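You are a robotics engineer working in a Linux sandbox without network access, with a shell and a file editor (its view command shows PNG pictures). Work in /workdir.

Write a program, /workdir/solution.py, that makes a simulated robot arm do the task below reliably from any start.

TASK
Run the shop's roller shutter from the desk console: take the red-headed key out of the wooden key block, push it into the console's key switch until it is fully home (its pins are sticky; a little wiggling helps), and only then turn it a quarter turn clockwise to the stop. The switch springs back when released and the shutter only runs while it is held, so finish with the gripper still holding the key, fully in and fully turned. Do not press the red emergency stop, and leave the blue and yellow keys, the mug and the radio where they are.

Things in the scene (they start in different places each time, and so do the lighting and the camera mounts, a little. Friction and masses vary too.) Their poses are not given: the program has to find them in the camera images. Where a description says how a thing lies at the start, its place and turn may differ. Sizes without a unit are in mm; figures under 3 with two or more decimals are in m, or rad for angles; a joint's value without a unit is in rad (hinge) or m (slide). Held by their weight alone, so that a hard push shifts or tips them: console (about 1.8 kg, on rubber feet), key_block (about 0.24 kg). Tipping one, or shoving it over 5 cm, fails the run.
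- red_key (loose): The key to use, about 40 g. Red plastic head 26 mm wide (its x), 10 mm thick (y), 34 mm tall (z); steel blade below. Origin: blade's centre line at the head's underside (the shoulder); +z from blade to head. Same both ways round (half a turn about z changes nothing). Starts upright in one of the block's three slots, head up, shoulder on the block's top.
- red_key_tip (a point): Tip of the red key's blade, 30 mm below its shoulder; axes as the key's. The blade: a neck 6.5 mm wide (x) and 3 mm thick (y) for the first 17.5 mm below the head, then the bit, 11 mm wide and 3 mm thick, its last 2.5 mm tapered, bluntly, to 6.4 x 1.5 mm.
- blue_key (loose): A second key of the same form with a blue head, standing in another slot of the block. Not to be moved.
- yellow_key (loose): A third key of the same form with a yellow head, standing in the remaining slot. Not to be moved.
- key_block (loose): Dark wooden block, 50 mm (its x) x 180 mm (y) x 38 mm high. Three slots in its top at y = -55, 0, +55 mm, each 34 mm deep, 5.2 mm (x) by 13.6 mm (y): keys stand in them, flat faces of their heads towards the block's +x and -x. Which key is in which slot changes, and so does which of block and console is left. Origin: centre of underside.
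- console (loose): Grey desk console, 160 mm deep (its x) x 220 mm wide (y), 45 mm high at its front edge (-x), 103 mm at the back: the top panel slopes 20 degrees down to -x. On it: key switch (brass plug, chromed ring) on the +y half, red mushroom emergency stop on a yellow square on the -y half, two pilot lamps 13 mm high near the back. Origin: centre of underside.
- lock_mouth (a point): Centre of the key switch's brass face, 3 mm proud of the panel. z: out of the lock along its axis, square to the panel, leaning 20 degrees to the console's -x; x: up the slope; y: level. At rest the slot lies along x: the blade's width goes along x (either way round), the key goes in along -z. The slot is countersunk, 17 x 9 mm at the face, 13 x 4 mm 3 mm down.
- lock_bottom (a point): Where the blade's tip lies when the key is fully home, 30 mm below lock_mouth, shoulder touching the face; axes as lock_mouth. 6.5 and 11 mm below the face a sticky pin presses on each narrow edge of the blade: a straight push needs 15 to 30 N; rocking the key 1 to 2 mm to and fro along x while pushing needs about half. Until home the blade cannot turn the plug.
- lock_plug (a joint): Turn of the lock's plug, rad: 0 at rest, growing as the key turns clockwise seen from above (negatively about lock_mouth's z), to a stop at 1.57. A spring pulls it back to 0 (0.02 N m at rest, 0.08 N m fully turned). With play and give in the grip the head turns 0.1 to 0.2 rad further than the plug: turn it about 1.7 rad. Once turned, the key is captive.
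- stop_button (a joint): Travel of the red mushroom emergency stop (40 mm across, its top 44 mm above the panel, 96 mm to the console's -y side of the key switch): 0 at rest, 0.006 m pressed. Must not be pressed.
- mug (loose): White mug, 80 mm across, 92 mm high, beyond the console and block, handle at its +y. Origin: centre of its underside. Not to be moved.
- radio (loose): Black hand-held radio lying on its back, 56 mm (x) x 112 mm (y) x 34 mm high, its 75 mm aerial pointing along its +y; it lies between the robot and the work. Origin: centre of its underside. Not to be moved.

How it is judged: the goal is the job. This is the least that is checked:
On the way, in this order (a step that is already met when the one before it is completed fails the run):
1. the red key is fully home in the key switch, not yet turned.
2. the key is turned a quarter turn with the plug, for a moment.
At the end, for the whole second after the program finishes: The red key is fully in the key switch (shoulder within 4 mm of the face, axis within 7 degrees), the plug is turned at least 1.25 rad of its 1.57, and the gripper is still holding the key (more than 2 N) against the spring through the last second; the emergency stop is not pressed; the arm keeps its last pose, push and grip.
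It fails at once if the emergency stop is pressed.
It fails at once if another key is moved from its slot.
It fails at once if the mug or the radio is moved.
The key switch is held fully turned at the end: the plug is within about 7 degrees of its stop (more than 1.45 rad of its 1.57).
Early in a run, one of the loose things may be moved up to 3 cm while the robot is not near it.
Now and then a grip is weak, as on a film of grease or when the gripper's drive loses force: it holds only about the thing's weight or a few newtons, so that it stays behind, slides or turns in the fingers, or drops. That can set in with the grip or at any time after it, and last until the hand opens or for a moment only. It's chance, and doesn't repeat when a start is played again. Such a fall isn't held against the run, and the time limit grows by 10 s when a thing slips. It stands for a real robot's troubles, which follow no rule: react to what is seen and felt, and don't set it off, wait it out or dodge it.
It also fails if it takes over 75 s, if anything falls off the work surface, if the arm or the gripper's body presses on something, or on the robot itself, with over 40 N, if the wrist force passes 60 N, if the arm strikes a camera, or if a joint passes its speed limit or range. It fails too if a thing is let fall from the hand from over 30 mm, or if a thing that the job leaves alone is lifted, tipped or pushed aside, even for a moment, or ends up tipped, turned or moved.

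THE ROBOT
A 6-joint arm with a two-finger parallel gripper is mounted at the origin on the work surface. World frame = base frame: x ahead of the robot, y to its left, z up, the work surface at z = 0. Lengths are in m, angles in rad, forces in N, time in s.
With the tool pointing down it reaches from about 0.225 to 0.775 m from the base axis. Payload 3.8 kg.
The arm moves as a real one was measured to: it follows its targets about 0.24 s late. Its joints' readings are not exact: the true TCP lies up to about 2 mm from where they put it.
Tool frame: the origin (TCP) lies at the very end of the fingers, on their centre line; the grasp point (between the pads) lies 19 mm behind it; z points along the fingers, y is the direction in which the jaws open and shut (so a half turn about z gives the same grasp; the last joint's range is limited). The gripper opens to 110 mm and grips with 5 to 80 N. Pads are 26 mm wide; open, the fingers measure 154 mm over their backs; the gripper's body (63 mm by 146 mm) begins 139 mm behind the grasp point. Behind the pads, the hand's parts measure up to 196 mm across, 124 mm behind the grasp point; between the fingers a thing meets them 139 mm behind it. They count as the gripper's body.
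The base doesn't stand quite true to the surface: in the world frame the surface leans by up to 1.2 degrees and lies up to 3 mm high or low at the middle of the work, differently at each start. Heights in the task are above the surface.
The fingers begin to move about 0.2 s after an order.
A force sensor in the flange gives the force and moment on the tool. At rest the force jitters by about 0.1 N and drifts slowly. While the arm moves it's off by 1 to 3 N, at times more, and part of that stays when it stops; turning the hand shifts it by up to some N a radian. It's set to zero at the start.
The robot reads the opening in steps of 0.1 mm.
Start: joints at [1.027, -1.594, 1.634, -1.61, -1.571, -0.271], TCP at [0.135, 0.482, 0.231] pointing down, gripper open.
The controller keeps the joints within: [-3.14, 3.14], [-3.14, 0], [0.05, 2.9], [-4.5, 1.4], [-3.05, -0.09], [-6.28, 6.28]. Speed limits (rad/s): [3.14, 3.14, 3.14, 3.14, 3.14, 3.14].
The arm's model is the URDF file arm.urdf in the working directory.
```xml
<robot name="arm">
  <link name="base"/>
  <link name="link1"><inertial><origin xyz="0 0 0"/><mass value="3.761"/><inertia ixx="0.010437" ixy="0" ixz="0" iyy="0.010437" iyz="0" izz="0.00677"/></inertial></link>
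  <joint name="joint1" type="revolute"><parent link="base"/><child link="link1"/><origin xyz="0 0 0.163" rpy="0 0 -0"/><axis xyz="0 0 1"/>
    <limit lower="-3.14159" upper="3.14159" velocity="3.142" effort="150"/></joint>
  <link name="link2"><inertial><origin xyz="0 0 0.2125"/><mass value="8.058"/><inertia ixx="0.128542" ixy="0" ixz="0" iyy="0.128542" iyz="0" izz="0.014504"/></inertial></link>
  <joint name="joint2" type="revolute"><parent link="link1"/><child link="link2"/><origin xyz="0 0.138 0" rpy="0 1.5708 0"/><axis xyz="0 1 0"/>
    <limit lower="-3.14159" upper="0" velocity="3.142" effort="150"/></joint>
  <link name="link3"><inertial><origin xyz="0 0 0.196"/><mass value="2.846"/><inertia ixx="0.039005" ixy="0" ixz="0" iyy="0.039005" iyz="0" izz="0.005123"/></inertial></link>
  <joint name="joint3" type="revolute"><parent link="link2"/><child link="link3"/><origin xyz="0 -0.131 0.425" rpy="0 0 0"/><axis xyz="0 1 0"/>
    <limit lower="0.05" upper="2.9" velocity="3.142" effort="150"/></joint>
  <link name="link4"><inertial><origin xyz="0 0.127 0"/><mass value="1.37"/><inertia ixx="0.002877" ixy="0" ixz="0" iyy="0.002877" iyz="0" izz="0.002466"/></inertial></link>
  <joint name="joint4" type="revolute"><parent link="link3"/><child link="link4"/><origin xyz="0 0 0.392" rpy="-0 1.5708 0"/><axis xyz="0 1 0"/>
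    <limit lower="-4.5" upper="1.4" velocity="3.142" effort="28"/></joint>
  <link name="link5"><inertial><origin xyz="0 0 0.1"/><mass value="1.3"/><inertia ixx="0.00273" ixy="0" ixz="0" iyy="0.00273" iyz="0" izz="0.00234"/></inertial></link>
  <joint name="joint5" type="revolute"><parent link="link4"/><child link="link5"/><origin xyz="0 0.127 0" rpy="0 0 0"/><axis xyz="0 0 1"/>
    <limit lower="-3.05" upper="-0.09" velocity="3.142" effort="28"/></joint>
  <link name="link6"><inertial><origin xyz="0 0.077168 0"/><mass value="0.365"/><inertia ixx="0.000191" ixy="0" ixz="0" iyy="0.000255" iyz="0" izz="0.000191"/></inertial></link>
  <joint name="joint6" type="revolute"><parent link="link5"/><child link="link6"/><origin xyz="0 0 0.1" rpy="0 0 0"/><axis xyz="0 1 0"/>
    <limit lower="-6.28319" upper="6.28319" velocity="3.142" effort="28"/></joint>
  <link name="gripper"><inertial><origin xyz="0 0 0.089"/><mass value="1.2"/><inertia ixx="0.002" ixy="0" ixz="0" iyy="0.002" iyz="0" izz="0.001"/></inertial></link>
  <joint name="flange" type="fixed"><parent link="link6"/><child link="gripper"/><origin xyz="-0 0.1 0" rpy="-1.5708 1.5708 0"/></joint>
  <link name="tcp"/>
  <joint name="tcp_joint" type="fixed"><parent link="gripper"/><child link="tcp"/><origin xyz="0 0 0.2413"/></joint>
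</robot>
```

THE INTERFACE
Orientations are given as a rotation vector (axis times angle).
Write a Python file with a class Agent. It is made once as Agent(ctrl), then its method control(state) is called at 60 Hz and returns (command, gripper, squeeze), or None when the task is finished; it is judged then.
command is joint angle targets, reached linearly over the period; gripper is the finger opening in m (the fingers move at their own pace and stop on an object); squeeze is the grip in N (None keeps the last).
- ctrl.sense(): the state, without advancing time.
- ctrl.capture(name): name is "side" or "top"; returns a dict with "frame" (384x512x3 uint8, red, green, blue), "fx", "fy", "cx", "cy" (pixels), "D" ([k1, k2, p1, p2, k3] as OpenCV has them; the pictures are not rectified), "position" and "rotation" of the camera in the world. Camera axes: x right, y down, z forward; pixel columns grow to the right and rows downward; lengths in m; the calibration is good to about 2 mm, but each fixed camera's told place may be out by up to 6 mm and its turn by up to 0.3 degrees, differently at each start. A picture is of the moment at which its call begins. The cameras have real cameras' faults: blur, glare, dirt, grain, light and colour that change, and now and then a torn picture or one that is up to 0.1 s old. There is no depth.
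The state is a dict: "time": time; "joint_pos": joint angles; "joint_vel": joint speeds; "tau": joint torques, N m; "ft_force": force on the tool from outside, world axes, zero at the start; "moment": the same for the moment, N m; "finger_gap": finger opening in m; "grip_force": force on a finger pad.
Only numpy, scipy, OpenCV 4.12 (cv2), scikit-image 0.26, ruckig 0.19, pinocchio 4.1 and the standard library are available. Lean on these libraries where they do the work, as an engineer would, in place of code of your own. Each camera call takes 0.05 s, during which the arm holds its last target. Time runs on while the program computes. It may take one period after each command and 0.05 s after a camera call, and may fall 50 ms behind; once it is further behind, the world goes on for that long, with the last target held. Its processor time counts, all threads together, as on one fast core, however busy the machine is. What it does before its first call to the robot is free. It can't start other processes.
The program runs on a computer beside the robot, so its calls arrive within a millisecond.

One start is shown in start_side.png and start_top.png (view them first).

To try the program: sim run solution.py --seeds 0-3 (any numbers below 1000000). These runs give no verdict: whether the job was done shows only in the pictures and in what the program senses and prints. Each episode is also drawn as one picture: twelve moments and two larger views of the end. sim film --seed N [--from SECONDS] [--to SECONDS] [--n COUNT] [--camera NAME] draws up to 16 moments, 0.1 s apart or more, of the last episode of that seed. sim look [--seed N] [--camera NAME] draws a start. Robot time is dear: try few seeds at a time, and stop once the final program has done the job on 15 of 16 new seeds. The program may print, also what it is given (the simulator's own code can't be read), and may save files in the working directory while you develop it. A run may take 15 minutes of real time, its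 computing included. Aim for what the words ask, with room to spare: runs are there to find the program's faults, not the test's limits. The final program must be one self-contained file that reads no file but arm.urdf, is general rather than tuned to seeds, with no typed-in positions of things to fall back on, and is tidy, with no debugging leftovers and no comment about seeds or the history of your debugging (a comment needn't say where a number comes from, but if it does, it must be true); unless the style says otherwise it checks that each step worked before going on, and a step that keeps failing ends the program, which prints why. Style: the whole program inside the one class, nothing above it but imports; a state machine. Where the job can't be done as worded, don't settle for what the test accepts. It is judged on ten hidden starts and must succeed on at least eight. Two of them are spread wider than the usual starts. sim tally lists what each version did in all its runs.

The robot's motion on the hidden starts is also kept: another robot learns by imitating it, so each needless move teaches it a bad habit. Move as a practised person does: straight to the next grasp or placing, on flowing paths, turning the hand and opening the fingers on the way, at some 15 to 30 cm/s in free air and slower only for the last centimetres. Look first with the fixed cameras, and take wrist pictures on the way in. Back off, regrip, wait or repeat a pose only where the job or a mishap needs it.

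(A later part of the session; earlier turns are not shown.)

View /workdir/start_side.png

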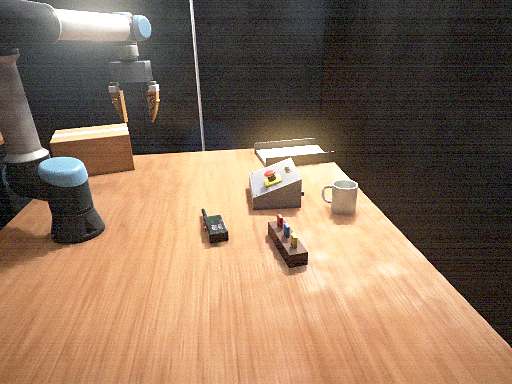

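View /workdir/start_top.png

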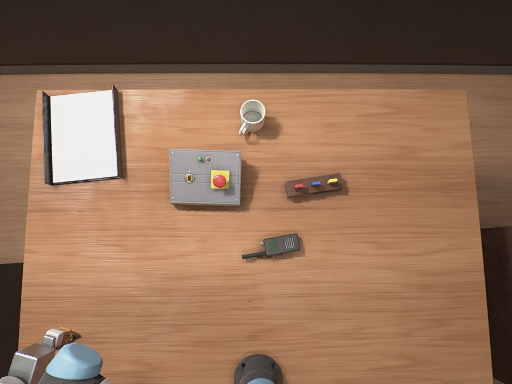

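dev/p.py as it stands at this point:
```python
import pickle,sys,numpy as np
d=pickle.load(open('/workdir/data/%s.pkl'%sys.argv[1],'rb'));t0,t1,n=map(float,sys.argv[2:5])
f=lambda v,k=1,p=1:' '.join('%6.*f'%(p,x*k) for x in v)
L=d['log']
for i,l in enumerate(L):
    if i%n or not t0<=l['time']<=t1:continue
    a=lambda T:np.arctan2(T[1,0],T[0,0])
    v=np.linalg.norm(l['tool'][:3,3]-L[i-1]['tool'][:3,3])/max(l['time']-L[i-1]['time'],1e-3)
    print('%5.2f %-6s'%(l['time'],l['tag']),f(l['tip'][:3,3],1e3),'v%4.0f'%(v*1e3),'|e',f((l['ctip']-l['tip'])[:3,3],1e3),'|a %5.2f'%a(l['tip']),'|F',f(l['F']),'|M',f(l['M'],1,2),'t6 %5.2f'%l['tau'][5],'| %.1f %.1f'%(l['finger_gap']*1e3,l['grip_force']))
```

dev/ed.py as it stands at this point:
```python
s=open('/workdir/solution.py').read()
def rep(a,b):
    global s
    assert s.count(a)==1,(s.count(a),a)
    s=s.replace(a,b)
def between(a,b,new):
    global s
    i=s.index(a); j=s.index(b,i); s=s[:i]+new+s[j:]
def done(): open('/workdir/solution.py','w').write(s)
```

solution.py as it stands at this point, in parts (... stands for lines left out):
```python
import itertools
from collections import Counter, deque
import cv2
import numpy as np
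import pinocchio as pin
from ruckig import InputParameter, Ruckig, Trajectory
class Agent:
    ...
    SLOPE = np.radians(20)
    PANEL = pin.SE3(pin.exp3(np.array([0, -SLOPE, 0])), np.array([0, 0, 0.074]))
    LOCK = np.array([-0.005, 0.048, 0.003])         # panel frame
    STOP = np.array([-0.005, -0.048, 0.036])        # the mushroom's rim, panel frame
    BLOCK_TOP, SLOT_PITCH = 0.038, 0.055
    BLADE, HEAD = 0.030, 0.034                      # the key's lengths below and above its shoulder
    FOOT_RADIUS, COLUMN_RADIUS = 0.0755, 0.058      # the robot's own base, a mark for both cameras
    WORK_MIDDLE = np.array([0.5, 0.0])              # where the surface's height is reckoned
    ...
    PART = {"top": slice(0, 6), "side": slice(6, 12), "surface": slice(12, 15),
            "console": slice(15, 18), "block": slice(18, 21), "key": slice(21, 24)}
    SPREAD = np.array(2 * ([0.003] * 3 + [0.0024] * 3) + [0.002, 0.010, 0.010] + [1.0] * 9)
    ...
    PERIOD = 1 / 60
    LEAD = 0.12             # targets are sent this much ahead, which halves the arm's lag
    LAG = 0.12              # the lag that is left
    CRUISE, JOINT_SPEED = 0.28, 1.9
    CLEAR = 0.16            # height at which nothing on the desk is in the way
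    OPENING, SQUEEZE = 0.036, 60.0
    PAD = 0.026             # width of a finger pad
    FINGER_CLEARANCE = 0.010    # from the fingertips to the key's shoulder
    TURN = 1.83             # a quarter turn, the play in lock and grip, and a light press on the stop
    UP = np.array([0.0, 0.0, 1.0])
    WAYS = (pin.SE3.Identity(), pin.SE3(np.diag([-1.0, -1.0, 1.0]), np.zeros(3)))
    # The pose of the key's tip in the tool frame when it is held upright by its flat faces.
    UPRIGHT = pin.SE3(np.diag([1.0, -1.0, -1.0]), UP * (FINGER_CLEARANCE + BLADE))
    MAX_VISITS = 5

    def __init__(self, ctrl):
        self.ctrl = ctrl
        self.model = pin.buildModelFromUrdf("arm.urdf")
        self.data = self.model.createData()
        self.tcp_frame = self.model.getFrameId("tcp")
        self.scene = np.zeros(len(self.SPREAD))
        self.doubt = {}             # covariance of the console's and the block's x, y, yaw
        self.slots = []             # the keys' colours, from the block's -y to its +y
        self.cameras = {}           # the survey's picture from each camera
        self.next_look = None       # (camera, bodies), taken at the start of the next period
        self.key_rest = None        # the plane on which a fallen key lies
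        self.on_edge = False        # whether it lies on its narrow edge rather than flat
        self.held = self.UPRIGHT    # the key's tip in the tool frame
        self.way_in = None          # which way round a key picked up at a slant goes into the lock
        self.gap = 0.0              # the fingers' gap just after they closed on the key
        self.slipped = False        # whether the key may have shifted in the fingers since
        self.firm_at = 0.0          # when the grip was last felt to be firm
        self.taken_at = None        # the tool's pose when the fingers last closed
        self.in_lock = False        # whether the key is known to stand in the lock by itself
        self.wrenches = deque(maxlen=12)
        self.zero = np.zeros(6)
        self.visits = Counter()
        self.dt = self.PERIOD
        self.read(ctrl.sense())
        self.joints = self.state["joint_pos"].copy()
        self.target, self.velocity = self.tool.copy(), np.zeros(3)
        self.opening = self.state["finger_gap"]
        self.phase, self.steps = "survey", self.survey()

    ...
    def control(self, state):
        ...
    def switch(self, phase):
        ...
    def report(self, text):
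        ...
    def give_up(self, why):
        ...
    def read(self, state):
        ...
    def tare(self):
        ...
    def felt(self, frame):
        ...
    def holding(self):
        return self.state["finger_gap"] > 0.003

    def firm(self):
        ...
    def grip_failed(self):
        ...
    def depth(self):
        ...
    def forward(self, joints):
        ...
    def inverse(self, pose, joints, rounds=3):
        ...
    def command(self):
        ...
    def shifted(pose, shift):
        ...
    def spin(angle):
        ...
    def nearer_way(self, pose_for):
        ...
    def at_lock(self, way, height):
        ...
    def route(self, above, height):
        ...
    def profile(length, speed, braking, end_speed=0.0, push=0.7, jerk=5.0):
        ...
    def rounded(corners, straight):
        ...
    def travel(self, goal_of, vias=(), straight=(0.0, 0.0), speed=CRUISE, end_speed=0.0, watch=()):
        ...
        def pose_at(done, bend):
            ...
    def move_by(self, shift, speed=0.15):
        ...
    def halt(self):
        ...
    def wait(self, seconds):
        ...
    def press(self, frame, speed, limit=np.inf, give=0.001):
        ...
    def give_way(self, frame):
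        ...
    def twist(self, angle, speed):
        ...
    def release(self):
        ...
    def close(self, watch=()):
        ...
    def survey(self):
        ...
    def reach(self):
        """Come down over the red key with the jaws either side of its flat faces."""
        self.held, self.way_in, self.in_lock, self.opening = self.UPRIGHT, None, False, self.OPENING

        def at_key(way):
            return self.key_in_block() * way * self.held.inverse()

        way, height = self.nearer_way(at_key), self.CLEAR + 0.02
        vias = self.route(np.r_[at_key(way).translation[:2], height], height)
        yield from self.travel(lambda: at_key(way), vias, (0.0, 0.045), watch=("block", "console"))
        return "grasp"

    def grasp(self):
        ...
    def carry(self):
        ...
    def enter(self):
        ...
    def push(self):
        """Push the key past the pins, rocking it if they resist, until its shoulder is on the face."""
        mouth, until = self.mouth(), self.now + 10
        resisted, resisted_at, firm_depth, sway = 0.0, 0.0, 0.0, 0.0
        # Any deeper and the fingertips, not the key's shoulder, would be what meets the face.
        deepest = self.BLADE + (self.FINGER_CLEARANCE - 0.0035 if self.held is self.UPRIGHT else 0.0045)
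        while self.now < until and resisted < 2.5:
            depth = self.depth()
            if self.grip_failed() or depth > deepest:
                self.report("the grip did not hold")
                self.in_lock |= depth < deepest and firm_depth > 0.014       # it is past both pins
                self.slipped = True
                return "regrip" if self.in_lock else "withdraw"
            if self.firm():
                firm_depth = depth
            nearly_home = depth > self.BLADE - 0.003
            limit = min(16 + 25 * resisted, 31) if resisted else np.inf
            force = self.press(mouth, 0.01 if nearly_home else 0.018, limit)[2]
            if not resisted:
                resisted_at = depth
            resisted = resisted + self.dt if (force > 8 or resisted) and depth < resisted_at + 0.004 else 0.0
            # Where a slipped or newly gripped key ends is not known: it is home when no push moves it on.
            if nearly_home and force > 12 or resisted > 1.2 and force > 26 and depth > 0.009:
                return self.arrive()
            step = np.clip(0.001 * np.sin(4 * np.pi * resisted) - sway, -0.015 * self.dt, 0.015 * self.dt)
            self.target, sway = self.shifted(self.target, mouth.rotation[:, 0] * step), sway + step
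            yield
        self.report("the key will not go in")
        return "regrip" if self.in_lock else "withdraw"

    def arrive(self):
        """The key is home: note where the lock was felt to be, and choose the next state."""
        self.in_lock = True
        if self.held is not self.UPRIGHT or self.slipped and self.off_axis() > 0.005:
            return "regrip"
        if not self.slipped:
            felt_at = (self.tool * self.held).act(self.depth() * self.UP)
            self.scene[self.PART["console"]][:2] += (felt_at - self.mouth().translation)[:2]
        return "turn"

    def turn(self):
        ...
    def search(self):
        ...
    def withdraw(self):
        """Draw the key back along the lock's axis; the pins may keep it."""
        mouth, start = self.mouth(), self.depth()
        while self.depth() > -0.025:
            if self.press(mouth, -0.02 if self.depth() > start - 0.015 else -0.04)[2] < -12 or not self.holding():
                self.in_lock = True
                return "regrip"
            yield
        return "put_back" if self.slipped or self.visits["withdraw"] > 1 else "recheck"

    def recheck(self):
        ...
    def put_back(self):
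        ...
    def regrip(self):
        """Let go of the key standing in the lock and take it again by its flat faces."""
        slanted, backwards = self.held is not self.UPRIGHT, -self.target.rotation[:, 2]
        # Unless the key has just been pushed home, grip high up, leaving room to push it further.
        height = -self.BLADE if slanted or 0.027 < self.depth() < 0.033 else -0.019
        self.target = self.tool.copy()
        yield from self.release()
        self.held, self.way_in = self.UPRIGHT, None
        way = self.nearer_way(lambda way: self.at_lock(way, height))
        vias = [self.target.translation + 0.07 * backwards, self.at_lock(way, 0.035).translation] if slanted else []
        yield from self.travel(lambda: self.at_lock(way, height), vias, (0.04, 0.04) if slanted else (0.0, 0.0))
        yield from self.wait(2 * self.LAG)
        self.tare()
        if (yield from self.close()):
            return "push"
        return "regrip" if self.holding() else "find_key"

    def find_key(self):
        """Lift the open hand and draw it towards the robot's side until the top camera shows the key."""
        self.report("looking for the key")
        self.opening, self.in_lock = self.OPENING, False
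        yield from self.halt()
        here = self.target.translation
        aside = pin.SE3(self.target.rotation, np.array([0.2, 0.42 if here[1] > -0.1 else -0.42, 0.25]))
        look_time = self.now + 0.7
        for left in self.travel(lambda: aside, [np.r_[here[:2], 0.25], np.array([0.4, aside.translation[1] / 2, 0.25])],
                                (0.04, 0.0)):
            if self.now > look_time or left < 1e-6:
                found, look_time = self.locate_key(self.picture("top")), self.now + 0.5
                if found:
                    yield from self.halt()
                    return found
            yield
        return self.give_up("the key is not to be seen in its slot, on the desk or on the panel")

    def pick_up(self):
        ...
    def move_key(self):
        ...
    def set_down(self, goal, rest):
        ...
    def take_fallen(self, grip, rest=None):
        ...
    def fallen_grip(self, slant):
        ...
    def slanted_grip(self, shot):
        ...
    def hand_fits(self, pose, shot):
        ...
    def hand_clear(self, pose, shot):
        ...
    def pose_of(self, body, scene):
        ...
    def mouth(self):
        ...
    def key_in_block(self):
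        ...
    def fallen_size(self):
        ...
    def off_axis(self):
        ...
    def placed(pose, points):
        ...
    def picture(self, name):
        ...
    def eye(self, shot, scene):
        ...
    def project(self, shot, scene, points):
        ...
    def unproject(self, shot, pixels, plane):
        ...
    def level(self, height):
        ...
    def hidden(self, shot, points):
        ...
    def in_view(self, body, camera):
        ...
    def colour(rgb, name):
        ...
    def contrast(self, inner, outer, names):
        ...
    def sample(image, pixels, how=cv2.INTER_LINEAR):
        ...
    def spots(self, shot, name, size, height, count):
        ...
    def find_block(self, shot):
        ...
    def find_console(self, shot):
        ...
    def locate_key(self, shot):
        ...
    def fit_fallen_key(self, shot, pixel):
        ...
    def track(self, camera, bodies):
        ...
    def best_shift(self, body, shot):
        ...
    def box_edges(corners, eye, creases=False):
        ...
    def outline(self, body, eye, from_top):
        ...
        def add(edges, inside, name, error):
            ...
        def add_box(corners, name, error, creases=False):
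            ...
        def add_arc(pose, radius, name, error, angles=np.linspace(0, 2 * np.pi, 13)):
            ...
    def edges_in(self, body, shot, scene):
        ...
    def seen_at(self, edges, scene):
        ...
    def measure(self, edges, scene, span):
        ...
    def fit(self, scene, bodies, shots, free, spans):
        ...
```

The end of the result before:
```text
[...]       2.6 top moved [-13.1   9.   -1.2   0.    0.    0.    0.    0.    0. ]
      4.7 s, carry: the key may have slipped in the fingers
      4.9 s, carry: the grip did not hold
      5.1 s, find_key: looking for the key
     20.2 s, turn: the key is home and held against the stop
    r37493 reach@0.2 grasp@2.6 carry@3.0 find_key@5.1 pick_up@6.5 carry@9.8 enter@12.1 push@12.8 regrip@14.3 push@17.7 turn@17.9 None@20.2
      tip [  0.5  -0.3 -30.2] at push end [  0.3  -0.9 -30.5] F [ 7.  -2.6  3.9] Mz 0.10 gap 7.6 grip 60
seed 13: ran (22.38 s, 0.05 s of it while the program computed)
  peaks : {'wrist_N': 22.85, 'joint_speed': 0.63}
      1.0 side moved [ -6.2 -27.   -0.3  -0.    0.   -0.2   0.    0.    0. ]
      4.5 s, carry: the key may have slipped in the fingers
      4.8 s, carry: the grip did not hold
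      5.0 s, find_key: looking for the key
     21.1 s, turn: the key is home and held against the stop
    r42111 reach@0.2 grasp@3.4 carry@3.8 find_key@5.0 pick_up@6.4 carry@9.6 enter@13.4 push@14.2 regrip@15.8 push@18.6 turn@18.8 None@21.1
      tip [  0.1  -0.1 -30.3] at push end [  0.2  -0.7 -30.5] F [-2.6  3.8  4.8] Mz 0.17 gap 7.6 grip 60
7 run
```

```bash
cd /workdir; python dev/p.py r38430 17.8 23.2 12; python dev/p.py r41386 10.4 16.2 12 | cut -c1-13,95-; cat > dev/edit6.py <<'EOF'
from ed import *
rep("self.in_lock = False        # whether the key is known to stand in the lock by itself","self.key_depth = 0.0        # how deep the key is known to stand in the lock by itself")
rep("self.held, self.way_in, self.in_lock, self.opening = self.UPRIGHT, None, False, self.OPENING","self.held, self.way_in, self.opening = self.UPRIGHT, None, self.OPENING")
rep('''                self.in_lock |= depth < deepest and firm_depth > 0.014       # it is past both pins
                self.slipped = True
                return "regrip" if self.in_lock else "withdraw"
''','''                if not self.firm() and firm_depth > 0.014:      # past both pins, it stays where it is
                    self.key_depth = min(firm_depth, self.BLADE)
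                self.slipped = True
                return "regrip" if self.key_depth else "withdraw"
''')
rep('''        return "regrip" if self.in_lock else "withdraw"''','''        return "regrip" if self.key_depth else "withdraw"''')
rep('''        self.in_lock = True
        if self.held is not self.UPRIGHT or self.slipped and self.off_axis() > 0.005:
''','''        self.key_depth = self.BLADE
        if self.held is not self.UPRIGHT or self.depth() < 0.024 or self.slipped and self.off_axis() > 0.005:
''')
rep("                self.in_lock = True\n","                self.key_depth = 0.02       # a middling guess: the next push finds out\n")
between("        # Unless the key has just","        self.target = self.tool.copy()\n        yield from self.release()","")
rep('''        way = self.nearer_way(lambda way: self.at_lock(way, height))
''','''        way = self.nearer_way(lambda way: self.at_lock(way, 0))
''')
rep('''        yield from self.travel(lambda: self.at_lock(way, height), vias, (0.04, 0.04) if slanted else (0.0, 0.0))''',
'''        yield from self.travel(lambda: self.at_lock(way, -self.key_depth), vias, (0.04, 0.04) if vias else (0.0, 0.0))''')
rep("self.opening, self.in_lock = self.OPENING, False","self.opening, self.key_depth = self.OPENING, 0.0")
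rep('''        self.held, self.way_in, self.opening = self.UPRIGHT''','''        self.held, self.way_in, self.opening = self.UPRIGHT''')
rep('''return self.state["finger_gap"] > 0.003''','''return self.state["finger_gap"] > 0.002''')
rep("MAX_VISITS = 5","MAX_VISITS = 6")
done()
EOF
python dev/edit6.py; grep -n in_lock solution.py; awk 'length>120{print FILENAME":"FNR": "length}' solution.py; sed -n 1,620p solution.py
```

```text
17.95 regrip   -0.0    0.0  -30.0 v   1 |e    0.0   -0.0    0.0 |a  0.00 |F    0.0   -0.1   -0.0 |M   0.01  -0.01  -0.01 t6 -0.01 | 31.2 0.0
18.15 push      0.0    0.4  -29.9 v   3 |e   -0.0   -0.3   -1.1 |a -0.00 |F   -0.4    2.4   -0.0 |M   1.02   0.02  -0.01 t6 -0.02 | 7.6 60.0
18.35 push      0.0    0.4  -31.6 v  11 |e   -0.0   -0.1   -1.4 |a -0.00 |F   -0.3    0.4    0.3 |M   0.22  -0.01  -0.01 t6 -0.00 | 10.0 1.2
18.55 regrip    0.0    0.4  -33.7 v  10 |e    0.0    0.0    0.3 |a -0.00 |F   -0.4    0.3    0.4 |M   0.25  -0.00  -0.01 t6  0.01 | 10.1 1.1
18.75 regrip    0.0    0.4  -33.4 v   2 |e    0.0   -0.0    0.0 |a -0.00 |F   -0.5   -0.1    0.6 |M  -0.01  -0.02   0.00 t6  0.00 | 14.8 0.0
18.95 regrip    0.0    0.4  -33.3 v   0 |e    0.0   -0.0    0.8 |a -0.00 |F   -0.4   -0.1    0.3 |M   0.00   0.00   0.01 t6 -0.00 | 35.6 0.0
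19.15 regrip   -0.1    0.1  -29.1 v  48 |e    0.1   -0.1    6.8 |a  0.00 |F   -0.5    0.5    0.3 |M  -0.00   0.01   0.01 t6  0.01 | 36.0 0.0
19.35 regrip    0.1    0.1  -20.3 v  25 |e   -0.1   -0.1    1.3 |a -0.00 |F   -0.7   -0.2    0.5 |M   0.00  -0.00   0.01 t6 -0.04 | 36.0 0.0
19.55 regrip    0.0    0.0  -19.0 v   1 |e   -0.0   -0.0   -0.0 |a -0.00 |F   -0.5   -0.2    0.4 |M  -0.00   0.00   0.00 t6  0.00 | 36.0 0.0
19.75 regrip    0.0    0.0  -19.0 v   0 |e   -0.0   -0.0   -0.0 |a -0.00 |F    0.3   -0.3   -0.1 |M   0.00  -0.00  -0.01 t6 -0.01 | 36.0 0.0
19.95 regrip    0.0    0.0  -19.0 v   0 |e   -0.0   -0.0   -0.0 |a -0.00 |F    0.2    0.3    0.1 |M   0.07  -0.02   0.00 t6  0.01 | 4.5 57.0
20.15 push      0.3    0.2  -19.9 v  14 |e   -0.3   -0.2   -2.4 |a -0.00 |F    0.8   -0.0    1.8 |M   0.03  -0.12  -0.01 t6 -0.01 | 7.5 13.7
20.35 push      0.0    0.1  -23.6 v  18 |e   -0.0   -0.1   -2.3 |a -0.00 |F    0.1    0.2    0.4 |M   0.16  -0.00  -0.01 t6  0.00 | 9.9 1.3
20.55 regrip   -0.1    0.1  -25.6 v  12 |e    0.1    0.0    0.5 |a  0.00 |F    0.2    0.3    0.4 |M   0.19   0.00  -0.01 t6 -0.00 | 9.9 1.3
20.75 regrip    0.0    0.1  -25.1 v   0 |e    0.0   -0.0    0.0 |a -0.00 |F    0.1   -0.4    0.3 |M   0.01  -0.01   0.00 t6  0.00 | 31.8 0.0
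20.95 regrip   -0.1    0.0  -24.7 v  11 |e    0.1    0.0    3.1 |a  0.00 |F    0.0   -0.3    0.1 |M   0.00  -0.00  -0.01 t6  0.03 | 36.0 0.0
21.15 regrip    0.1    0.1  -19.9 v  18 |e   -0.1   -0.1    0.9 |a -0.00 |F    0.4   -0.2    0.6 |M   0.01  -0.01   0.01 t6 -0.02 | 36.0 0.0
21.35 regrip    0.0    0.0  -19.0 v   1 |e   -0.0   -0.0   -0.0 |a -0.00 |F    0.5    0.2   -0.1 |M   0.01  -0.01   0.00 t6  0.01 | 36.0 0.0
21.55 regrip    0.0   -0.0  -19.0 v   0 |e   -0.0    0.0   -0.0 |a  0.00 |F   -0.1   -0.1   -0.2 |M  -0.01   0.01   0.00 t6  0.01 | 36.0 0.0
21.75 regrip    0.0    0.0  -19.0 v   0 |e   -0.0   -0.0   -0.0 |a -0.00 |F   -0.2   -0.2    0.0 |M   0.05  -0.01  -0.01 t6  0.00 | 3.9 60.1
21.95 push      0.6    0.3  -19.9 v  12 |e   -0.2   -0.3   -2.5 |a -0.00 |F    0.8   -1.1   10.6 |M  -0.39  -0.30   0.02 t6  0.00 | 3.5 60.0
22.15 push      2.1    1.0  -20.8 v   2 |e   -1.9   -1.1   -1.6 |a -0.00 |F   -0.2   -1.4   20.9 |M  -0.40   0.19  -0.00 t6  0.04 | 3.6 60.0
22.35 push      1.3    1.0  -20.7 v   5 |e   -1.9   -1.2   -2.0 |a -0.00 |F    2.9   -1.2   21.8 |M  -0.40  -0.94   0.01 t6 -0.02 | 3.6 60.0
22.55 push      2.1    1.1  -21.1 v   9 |e   -0.7   -1.3   -2.3 |a -0.00 |F    0.1   -1.8   24.6 |M  -0.50   0.09  -0.00 t6  0.01 | 3.6 60.0
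22.75 push      2.3    1.1  -21.3 v   5 |e   -2.9   -1.7   -2.3 |a -0.00 |F   -0.7   -2.4   29.6 |M  -0.67   0.30  -0.00 t6  0.02 | 3.7 60.0
22.95 push      2.0    1.0  -21.3 v   4 |e   -1.1   -1.7   -2.5 |a -0.00 |F    2.3   -1.1   29.4 |M  -0.28  -0.60  -0.01 t6 -0.06 | 3.7 60.0
23.15 turn      0.4    0.1  -20.7 v   1 |e   -1.7   -1.7   -1.7 |a -0.00 |F   -3.2   -1.7   32.2 |M  -0.43   1.26  -0.00 t6  0.02 | 3.7 60.0
10.55 grasp  .5 |M   0.00   0.01   0.01 t6  0.00 | 36.0 0.0
10.75 carry  .1 |M   0.01   0.01   0.00 t6  0.00 | 6.7 60.0
10.95 carry  .5 |M  -0.03  -0.09   0.02 t6 -0.00 | 9.4 9.0
11.20 carry  .3 |M   0.03   0.07  -0.01 t6  0.00 | 9.5 7.1
11.40 carry  .1 |M   0.05   0.17  -0.02 t6 -0.00 | 9.5 7.1
11.60 put_bac 1.9 |M   0.05   0.18  -0.02 t6 -0.00 | 9.5 7.1
11.80 put_bac 1.6 |M   0.07   0.16  -0.02 t6 -0.00 | 9.5 7.1
12.00 put_bac 1.6 |M   0.07   0.15  -0.03 t6  0.00 | 9.5 7.1
12.20 put_bac 0.4 |M  -0.00  -0.00   0.00 t6  0.01 | 9.5 7.1
12.40 put_bac 0.3 |M   0.01   0.00  -0.00 t6  0.01 | 9.5 7.1
12.60 put_bac 0.0 |M   0.01   0.00  -0.01 t6  0.00 | 9.5 7.1
12.80 put_bac 0.2 |M   0.00   0.00   0.01 t6 -0.00 | 9.5 7.1
13.00 put_bac 0.5 |M   0.01   0.00  -0.00 t6 -0.00 | 9.5 7.1
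13.20 put_bac 0.7 |M   0.01   0.01  -0.00 t6  0.00 | 9.5 7.1
13.40 put_bac 0.2 |M   0.02   0.01  -0.01 t6  0.01 | 9.5 7.1
13.60 put_bac 0.1 |M   0.00   0.00  -0.00 t6 -0.00 | 9.5 7.1
13.80 put_bac 0.3 |M   0.01   0.01  -0.01 t6 -0.00 | 9.5 7.1
14.00 put_bac 0.4 |M   0.01   0.00  -0.00 t6 -0.01 | 9.5 7.1
14.20 put_bac 0.1 |M   0.01   0.02  -0.00 t6  0.01 | 9.5 7.1
14.40 put_bac-0.3 |M  -0.00   0.01  -0.01 t6 -0.00 | 9.5 7.1
14.60 put_bac 0.5 |M   0.01   0.01   0.00 t6 -0.00 | 9.5 7.1
14.80 put_bac 0.8 |M   0.01   0.04  -0.01 t6 -0.00 | 9.5 7.1
15.00 put_bac 1.5 |M   0.04   0.09  -0.01 t6  0.00 | 9.6 7.1
15.20 put_bac 0.7 |M   0.01   0.00   0.01 t6 -0.01 | 18.7 0.0
15.40 reach  .6 |M   0.02  -0.00  -0.00 t6 -0.01 | 35.8 0.0
15.60 reach  .8 |M   0.01   0.01  -0.01 t6 -0.00 | 36.0 0.0
15.90 grasp  .2 |M   0.01   0.03   0.00 t6  0.00 | 21.8 0.0
16.10 carry  .6 |M  -0.01  -0.03   0.00 t6  0.01 | 6.7 60.0
solution.py:638: 124
solution.py:821: 121
solution.py:864: 135
solution.py:865: 121
solution.py:900: 122
solution.py:1006: 123
solution.py:1017: 141
import itertools
from collections import Counter, deque

import cv2
import numpy as np
import pinocchio as pin
from ruckig import InputParameter, Ruckig, Trajectory


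class Agent:
    """Takes the red key from its block, pushes it home in the console's switch and holds it turned.

    A state machine: each state is a generator that yields once per control period and returns
    the name of the next state, or None to end the program.

    The job:   survey, reach, grasp, carry, enter, push, turn.
    Mishaps:   search (the blade met the lock's face), withdraw (it would not go home),
               put_back (renew the grip at the block), regrip (renew it at the lock),
               find_key, pick_up and move_key (the key fell).
    """

    # The scene. Figures that the task does not give were measured in the cameras' pictures.
    SLOPE = np.radians(20)
    PANEL = pin.SE3(pin.exp3(np.array([0, -SLOPE, 0])), np.array([0, 0, 0.074]))
    LOCK = np.array([-0.005, 0.048, 0.003])         # panel frame
    STOP = np.array([-0.005, -0.048, 0.036])        # the mushroom's rim, panel frame
    BLOCK_TOP, SLOT_PITCH = 0.038, 0.055
    BLADE, HEAD = 0.030, 0.034                      # the key's lengths below and above its shoulder
    FOOT_RADIUS, COLUMN_RADIUS = 0.0755, 0.058      # the robot's own base, a mark for both cameras
    WORK_MIDDLE = np.array([0.5, 0.0])              # where the surface's height is reckoned

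    # What the pictures are fitted for: each camera's error (shift, turn), the surface (height and
    # two slopes), x, y and yaw of console, block and a fallen key; and how far each may be from zero.
    PART = {"top": slice(0, 6), "side": slice(6, 12), "surface": slice(12, 15),
            "console": slice(15, 18), "block": slice(18, 21), "key": slice(21, 24)}
    SPREAD = np.array(2 * ([0.003] * 3 + [0.0024] * 3) + [0.002, 0.010, 0.010] + [1.0] * 9)

    # Motion and grip.
    PERIOD = 1 / 60
    LEAD = 0.12             # targets are sent this much ahead, which halves the arm's lag
    LAG = 0.12              # the lag that is left
    CRUISE, JOINT_SPEED = 0.28, 1.9
    CLEAR = 0.16            # height at which nothing on the desk is in the way
    OPENING, SQUEEZE = 0.036, 60.0
    PAD = 0.026             # width of a finger pad
    FINGER_CLEARANCE = 0.010    # from the fingertips to the key's shoulder
    TURN = 1.83             # a quarter turn, the play in lock and grip, and a light press on the stop
    UP = np.array([0.0, 0.0, 1.0])
    WAYS = (pin.SE3.Identity(), pin.SE3(np.diag([-1.0, -1.0, 1.0]), np.zeros(3)))
    # The pose of the key's tip in the tool frame when it is held upright by its flat faces.
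    UPRIGHT = pin.SE3(np.diag([1.0, -1.0, -1.0]), UP * (FINGER_CLEARANCE + BLADE))
    MAX_VISITS = 6

    def __init__(self, ctrl):
        self.ctrl = ctrl
        self.model = pin.buildModelFromUrdf("arm.urdf")
        self.data = self.model.createData()
        self.tcp_frame = self.model.getFrameId("tcp")
        self.scene = np.zeros(len(self.SPREAD))
        self.doubt = {}             # covariance of the console's and the block's x, y, yaw
        self.slots = []             # the keys' colours, from the block's -y to its +y
        self.cameras = {}           # the survey's picture from each camera
        self.next_look = None       # (camera, bodies), taken at the start of the next period
        self.key_rest = None        # the plane on which a fallen key lies
        self.on_edge = False        # whether it lies on its narrow edge rather than flat
        self.held = self.UPRIGHT    # the key's tip in the tool frame
        self.way_in = None          # which way round a key picked up at a slant goes into the lock
        self.gap = 0.0              # the fingers' gap just after they closed on the key
        self.slipped = False        # whether the key may have shifted in the fingers since
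        self.firm_at = 0.0          # when the grip was last felt to be firm
        self.taken_at = None        # the tool's pose when the fingers last closed
        self.key_depth = 0.0        # how deep the key is known to stand in the lock by itself
        self.wrenches = deque(maxlen=12)
        self.zero = np.zeros(6)
        self.visits = Counter()
        self.dt = self.PERIOD
        self.read(ctrl.sense())
        self.joints = self.state["joint_pos"].copy()
        self.target, self.velocity = self.tool.copy(), np.zeros(3)
        self.opening = self.state["finger_gap"]
        self.phase, self.steps = "survey", self.survey()

    # ------------------------------------------------------------------ control loop

    def control(self, state):
        before = self.now
        if self.next_look:
            self.track(*self.next_look)
            self.next_look, state = None, self.ctrl.sense()
        self.read(state)
        self.dt = float(np.clip(self.now - before, self.PERIOD, 0.1))
        origin = self.target.translation.copy()
        while self.phase:
            try:
                next(self.steps)
                self.velocity = (self.target.translation - origin) / self.dt
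                return self.command(), self.opening, self.SQUEEZE
            except StopIteration as end:
                self.switch(end.value)
        return None

    def switch(self, phase):
        self.visits[phase] += 1
        if phase and self.visits[phase] > self.MAX_VISITS:
            phase = self.give_up(f"'{phase}' was tried {self.MAX_VISITS} times without success")
        self.phase = phase
        if phase:
            self.steps = getattr(self, phase)()

    def report(self, text):
        print(f"{self.now:5.1f} s, {self.phase}: {text}")

    def give_up(self, why):
        self.report(f"giving up: {why}")

    def read(self, state):
        self.state, self.now = state, state["time"]
        self.tool = self.forward(state["joint_pos"])
        self.wrenches.append(np.r_[state["ft_force"], state["moment"]])
        if self.firm():
            self.firm_at = self.now

    def tare(self):
        self.zero = np.mean(self.wrenches, axis=0)

    def felt(self, frame):
        """Force and moment on the tool since the last tare, in a frame's axes."""
        wrench = np.mean(list(self.wrenches)[-2:], axis=0) - self.zero
        return wrench[:3] @ frame.rotation, wrench[3:] @ frame.rotation

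    def holding(self):
        return self.state["finger_gap"] > 0.002

    def firm(self):
        return self.holding() and self.state["grip_force"] > 0.5 * self.SQUEEZE

    def grip_failed(self):
        """Whether the key is gone or the fingers have stopped squeezing it. Also notes a slip."""
        if not self.slipped and (not self.firm() or abs(self.state["finger_gap"] - self.gap) > 0.0003):
            self.report("the key may have slipped in the fingers")
            self.slipped = True
        return not self.holding() or self.now - self.firm_at > 0.3

    def depth(self):
        """How far the key's tip is below the lock's face, if it has not shifted in the fingers."""
        return -self.mouth().actInv(self.tool * self.held).translation[2]

    # ------------------------------------------------------------------ kinematics and paths

    def forward(self, joints):
        pin.framesForwardKinematics(self.model, self.data, joints)
        return self.data.oMf[self.tcp_frame].copy()

    def inverse(self, pose, joints, rounds=3):
        for _ in range(rounds):
            at = self.forward(joints)
            J = pin.computeFrameJacobian(self.model, self.data, joints, self.tcp_frame, pin.LOCAL_WORLD_ALIGNED)
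            error = np.r_[pose.translation - at.translation, pin.log3(pose.rotation @ at.rotation.T)]
            joints = joints + np.linalg.solve(J.T @ J + 1e-5 * np.eye(6), J.T @ error)
        return joints

    def command(self):
        joints = self.inverse(self.target, self.joints)
        speed, self.joints = (joints - self.joints) / self.dt, joints
        return joints + speed * (self.LEAD + (0.025 if self.next_look else 0))

    @staticmethod
    def shifted(pose, shift):
        return pin.SE3(pose.rotation, pose.translation + shift)

    @staticmethod
    def spin(angle):
        return pin.SE3(pin.exp3(np.array([0.0, 0.0, angle])), np.zeros(3))

    def nearer_way(self, pose_for):
        """Of the two ways round that a thing can be met, the one that turns the hand less."""
        return max(self.WAYS, key=lambda way: np.trace(pose_for(way).rotation.T @ self.target.rotation))

    def at_lock(self, way, height):
        """The tool's pose that has the key in line with the lock and its tip at a height above the face."""
        return self.mouth() * self.shifted(way, self.UP * height) * self.held.inverse()

    def route(self, above, height):
        """Vias to a point above a goal: by way of a safe height, unless the tool is nearly there."""
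        here = self.target.translation
        if np.linalg.norm((above - here)[:2]) < 0.03:
            return []
        vias = [np.r_[here[:2], height]] if here[2] < height - 0.01 else []
        nearest = min(np.linspace(here[:2], above[:2], 20), key=np.linalg.norm)
        if np.linalg.norm(nearest) < 0.27:      # swing wide of the robot's base
            vias.append(np.r_[0.36 * nearest / np.linalg.norm(nearest), height + 0.02])
        return vias + [above]

    @staticmethod
    def profile(length, speed, braking, end_speed=0.0, push=0.7, jerk=5.0):
< truncated lines 258-386 >
...console"]] = console
                scene[self.PART["block"]], self.slots = block
                scene = self.fit(scene, bodies, [top], bodies, (3, 2))[0]
                scene = self.fit(scene, bodies + ["surface"], [top], self.PART, (5, 2))[0]
                scene, _, support = self.fit(scene, bodies + ["surface", "column"], [top, side], self.PART, (5, 3, 2))
                if min(support["console", "top"], support["block", "top"], support["console", "side"]) > 0.4:
                    self.scene, self.cameras = scene, {"top": top, "side": side}
                    self.doubt = {body: np.diag([0.0004, 0.0004, 0.004]) ** 2 for body in bodies}
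                    yield
                    return "reach"
            yield from self.wait(0.2)
        return self.give_up("console and keys were not found in the pictures")

    def reach(self):
        """Come down over the red key with the jaws either side of its flat faces."""
        self.held, self.way_in, self.opening = self.UPRIGHT, None, self.OPENING

        def at_key(way):
            return self.key_in_block() * way * self.held.inverse()

        way, height = self.nearer_way(at_key), self.CLEAR + 0.02
        vias = self.route(np.r_[at_key(way).translation[:2], height], height)
        yield from self.travel(lambda: at_key(way), vias, (0.0, 0.045), watch=("block", "console"))
        return "grasp"

    def grasp(self):
        """Close on the key in its slot."""
        if (yield from self.close(watch=("console",))) and self.gap < 0.013:
            return "carry"
        if not self.holding():
            self.report("no key between the fingers")
            return "find_key"
        self.report("poor grip")
        yield from self.release()
        return "reach"

    def carry(self):
        """Lift the key and swing it over to just above the lock, in line with it."""
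        mouth, way = self.mouth(), self.way_in or self.nearer_way(lambda way: self.at_lock(way, 0))
        vias, straight = [], (0.0, 0.0)
        if self.off_axis() > 0.04 or self.depth() > 0:
            vias = [np.r_[self.target.translation[:2], self.CLEAR + 0.04], self.at_lock(way, 0.095).translation]
            straight = 0.06, 0.035
        # A key that has slipped may hang lower, so the slow descent then starts higher.
        for left in self.travel(lambda: self.at_lock(way, 0.028 if self.slipped else 0.008), vias, straight,
                                end_speed=0.025, watch=("console",)):
            if self.grip_failed():
                self.report("the grip did not hold")
                lifted = np.linalg.norm(self.tool.translation - self.taken_at.translation)
                yield from self.halt()
                if self.holding():
                    return "put_back"
                return "reach" if self.held is self.UPRIGHT and lifted < 0.05 else "find_key"
            if left > 0.03 or not vias:
                self.tare()
            elif self.felt(mouth)[0][2] > 10:
                return "search"
            yield
        self.tare()
        return "enter"

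    def enter(self):
        """Lower the blade into the countersunk slot."""
        mouth = self.mouth()
        while self.depth() < 0.0045:
            if self.grip_failed():
                return "withdraw" if self.holding() else "find_key"
            if self.press(mouth, 0.02)[2] > 8:
                return "search"
            yield
        return "push"

    def push(self):
        """Push the key past the pins, rocking it if they resist, until its shoulder is on the face."""
        mouth, until = self.mouth(), self.now + 10
        resisted, resisted_at, firm_depth, sway = 0.0, 0.0, 0.0, 0.0
        # Any deeper and the fingertips, not the key's shoulder, would be what meets the face.
        deepest = self.BLADE + (self.FINGER_CLEARANCE - 0.0035 if self.held is self.UPRIGHT else 0.0045)
        while self.now < until and resisted < 2.5:
            depth = self.depth()
            if self.grip_failed() or depth > deepest:
                self.report("the grip did not hold")
                if not self.firm() and firm_depth > 0.014:      # past both pins, it stays where it is
                    self.key_depth = min(firm_depth, self.BLADE)
                self.slipped = True
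                return "regrip" if self.key_depth else "withdraw"
            if self.firm():
                firm_depth = depth
            nearly_home = depth > self.BLADE - 0.003
            limit = min(16 + 25 * resisted, 31) if resisted else np.inf
            force = self.press(mouth, 0.01 if nearly_home else 0.018, limit)[2]
            if not resisted:
                resisted_at = depth
            resisted = resisted + self.dt if (force > 8 or resisted) and depth < resisted_at + 0.004 else 0.0
            # Where a slipped or newly gripped key ends is not known: it is home when no push moves it on.
            if nearly_home and force > 12 or resisted > 1.2 and force > 26 and depth > 0.009:
                return self.arrive()
            step = np.clip(0.001 * np.sin(4 * np.pi * resisted) - sway, -0.015 * self.dt, 0.015 * self.dt)
            self.target, sway = self.shifted(self.target, mouth.rotation[:, 0] * step), sway + step
            yield
        self.report("the key will not go in")
        return "regrip" if self.key_depth else "withdraw"

    def arrive(self):
        """The key is home: note where the lock was felt to be, and choose the next state."""
        self.key_depth = self.BLADE
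        if self.held is not self.UPRIGHT or self.depth() < 0.024 or self.slipped and self.off_axis() > 0.005:
            return "regrip"
        if not self.slipped:
            felt_at = (self.tool * self.held).act(self.depth() * self.UP)
            self.scene[self.PART["console"]][:2] += (felt_at - self.mouth().translation)[:2]
        return "turn"

    def turn(self):
        """Ease the push and turn the key to the stop, which shows in the last joint's torque."""
        mouth, angle, further = self.mouth(), 0.0, 0.0
        for angle in self.twist(self.TURN, 1.4):
            if angle < 0.15:
                self.press(mouth, 0.005, 8)
            self.give_way(mouth)
            if self.felt(mouth)[1][2] > 0.45 + 0.3 * angle or self.grip_failed():
                break
            yield
        while angle > self.TURN - 0.2 and further < 0.1:
            torques = deque(maxlen=6)
            for _ in self.wait(0.4):
                torques.append(self.state["tau"][5])
                yield
            if not self.firm() or self.state["finger_gap"] > 0.013:
                break
            if np.mean(torques) > 0.12:
                self.report("the key is home and held against the stop")
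                return None
            further += 0.07
            yield from self.twist(0.07, 0.5)
        self.report("the key did not reach the stop in a firm grip")
        yield from self.wait(self.LAG)
        yield from self.twist(-angle - further, 1.4)
        return "regrip"

    # ------------------------------------------------------------------ states: mishaps

    def search(self):
        """Press lightly, then slide the tip in a spiral until it sinks or the slot's side stops it."""
        mouth, touch = self.mouth(), self.depth()
        for _ in self.wait(0.6):
            self.press(mouth, 0.01, 9)
            if self.depth() > touch + 0.002:
                return "push"
            yield
        self.report("feeling for the slot")
        touch, angle, offset, radii = self.depth(), 0.0, np.zeros(3), np.array([0.012, 0.008, 0])
        while angle < 5 * np.pi:
            if self.grip_failed():
                return "withdraw" if self.holding() else "find_key"
            force = self.press(mouth, 0.01, 8, give=0)
            if self.depth() > touch + 0.001 or np.linalg.norm(force[:2]) > 9:
                return "push"
            angle += (force[2] > 4) * self.dt * min(6.0, 0.012 / (np.linalg.norm(offset) + 1e-6))
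            step = radii * angle / (5 * np.pi) * [np.cos(angle), np.sin(angle), 0] - offset
            self.target, offset = self.shifted(self.target, mouth.rotation @ step), offset + step
            yield
        self.report("the slot was not found")
        return "withdraw"

    def withdraw(self):
        """Draw the key back along the lock's axis; the pins may keep it."""
        mouth, start = self.mouth(), self.depth()
        while self.depth() > -0.025:
            if self.press(mouth, -0.02 if self.depth() > start - 0.015 else -0.04)[2] < -12 or not self.holding():
                self.key_depth = 0.02       # a middling guess: the next push finds out
                return "regrip"
            yield
        return "put_back" if self.slipped or self.visits["withdraw"] > 1 else "recheck"

    def recheck(self):
        """Look at the console again before another try."""
        self.doubt["console"] += np.diag([0.01, 0.01, 0.05]) ** 2
        for camera in self.cameras:
            self.next_look = camera, ("console",)
            yield
        return "carry"

    def put_back(self):
        """Return the key to where it was taken from; there the hand can safely let go for a new grip."""
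        if self.held is not self.UPRIGHT:
            yield from self.set_down(self.taken_at, self.key_rest)
            yield from self.release()
            return "find_key"
        slot = self.key_in_block()
        way = self.nearer_way(lambda way: slot * way * self.held.inverse())
        seated = slot * way * self.held.inverse()
        above = self.shifted(seated, slot.rotation[:, 2] * 0.05)
        if np.linalg.norm(self.target.translation - seated.translation) > 0.05:
            vias = self.route(np.r_[seated.translation[:2], self.CLEAR + 0.04], self.CLEAR + 0.04)
            for _ in self.travel(lambda: above, vias, (0.02, 0.03), speed=0.2):
                if not self.holding():
                    return "find_key"
                yield
        yield from self.wait(self.LAG)
        self.tare()
        while (height := slot.actInv(self.tool * self.held).translation[2]) > -0.003:
            if self.press(slot, 0.02)[2] > 6:
                if height > self.BLADE - 0.004:
                    return self.give_up("the key does not go back into its slot")
                break
            yield
        yield from self.release()
        return "reach"

    def regrip(self):
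        """Let go of the key standing in the lock and take it again by its flat faces."""
        slanted, backwards = self.held is not self.UPRIGHT, -self.target.rotation[:, 2]
        self.target = self.tool.copy()
        yield from self.release()
        self.held, self.way_in = self.UPRIGHT, None
        way = self.nearer_way(lambda way: self.at_lock(way, 0))
        vias = [self.target.translation + 0.07 * backwards, self.at_lock(way, 0.035).translation] if slanted else []
        yield from self.travel(lambda: self.at_lock(way, -self.key_depth), vias, (0.04, 0.04) if vias else (0.0, 0.0))
        yield from self.wait(2 * self.LAG)
        self.tare()
        if (yield from self.close()):
            return "push"
        return "regrip" if self.holding() else "find_key"

    def find_key(self):
        """Lift the open hand and draw it towards the robot's side until the top camera shows the key."""
        self.report("looking for the key")
        self.opening, self.key_depth = self.OPENING, 0.0
        yield from self.halt()
        here = self.target.translation
        aside = pin.SE3(self.target.rotation, np.array([0.2, 0.42 if here[1] > -0.1 else -0.42, 0.25]))
        look_time = self.now + 0.7
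        for left in self.travel(lambda: aside, [np.r_[here[:2], 0.25], np.array([0.4, aside.translation[1] / 2, 0.25])],
                                (0.04, 0.0)):
            if self.now > look_time or left < 1e-6:
                found, look_time = self.locate_key(self.picture("top")), self.now + 0.5
                if found:
                    yield from self.halt()
                    return found
            yield
        return self.give_up("the key is not to be seen in its slot, on the desk or on the panel")

    def pick_up(self):
        """Take the fallen key with the hand leaning back along it, a hold in which it can go into the lock."""
        grip = self.slanted_grip(self.picture("top"))
        if grip is None:
            return "move_key"
        return "carry" if (yield from self.take_fallen(grip)) else "find_key"

    def move_key(self):
        """Lift the fallen key from straight above and lay it where there is room for a slanted grip."""
        shot, rest = self.picture("top"), self.key_rest
        grip, here = self.fallen_grip(np.pi / 2), self.pose_of("key", self.scene).translation[:2]
        if not self.hand_fits(grip, shot):
            return self.give_up("the fallen key lies too close to something to be taken")
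        relative = self.pose_of("key", self.scene).actInv(grip)
        places = sorted(itertools.product(np.arange(0.38, 0.65, 0.04), np.arange(-0.32, 0.33, 0.04)),
                        key=lambda place: np.linalg.norm(place - here))
        self.key_rest = self.level(0)
        for place, yaw in itertools.product(places, np.radians([90, -90, 180, 0])):
            self.scene[self.PART["key"]] = *place, yaw
            laid = self.pose_of("key", self.scene)
            if all(self.hand_clear(laid * self.shifted(relative, [x, 0, 0]), shot) for x in (-0.02, 0, 0.02, 0.04)):
                if self.slanted_grip(shot):
                    break
        else:
            return self.give_up("there is no room to lay the fallen key")
        if not (yield from self.take_fallen(grip, rest)):
            return "find_key"
        yield from self.set_down(laid * relative, self.key_rest)
        if not self.holding():
            return "find_key"
        yield from self.release()
        yield from self.move_by(0.1 * self.UP)
        return "pick_up"

    # ------------------------------------------------------------------ handling a fallen key

    def set_down(self, goal, rest):
        """Bring the hand down to a pose at a surface, the last millimetres by feel."""
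        up = rest.rotation[:, 2]
        above = self.shifted(goal, 0.008 * up)
        over = above.translation + max(0.06, self.CLEAR - goal.translation[2]) * up
        vias = self.route(over, self.CLEAR) or [over]
        yield from self.travel(lambda: above, vias, (0.06 * (len(vias) - 1), 0.06))
        yield from self.wait(2 * self.LAG)
        self.tare()
        while (self.target.translation - goal.translation) @ up > 0:
            if self.press(rest, 0.012, give=0)[2] > 3:
                self.target = self.shifted(self.tool, 0.0005 * up)
                break
            yield

    def take_fallen(self, grip, rest=None):
        """Close on the fallen key's head. Returns whether that worked."""
        across = self.fallen_size()[0]
```

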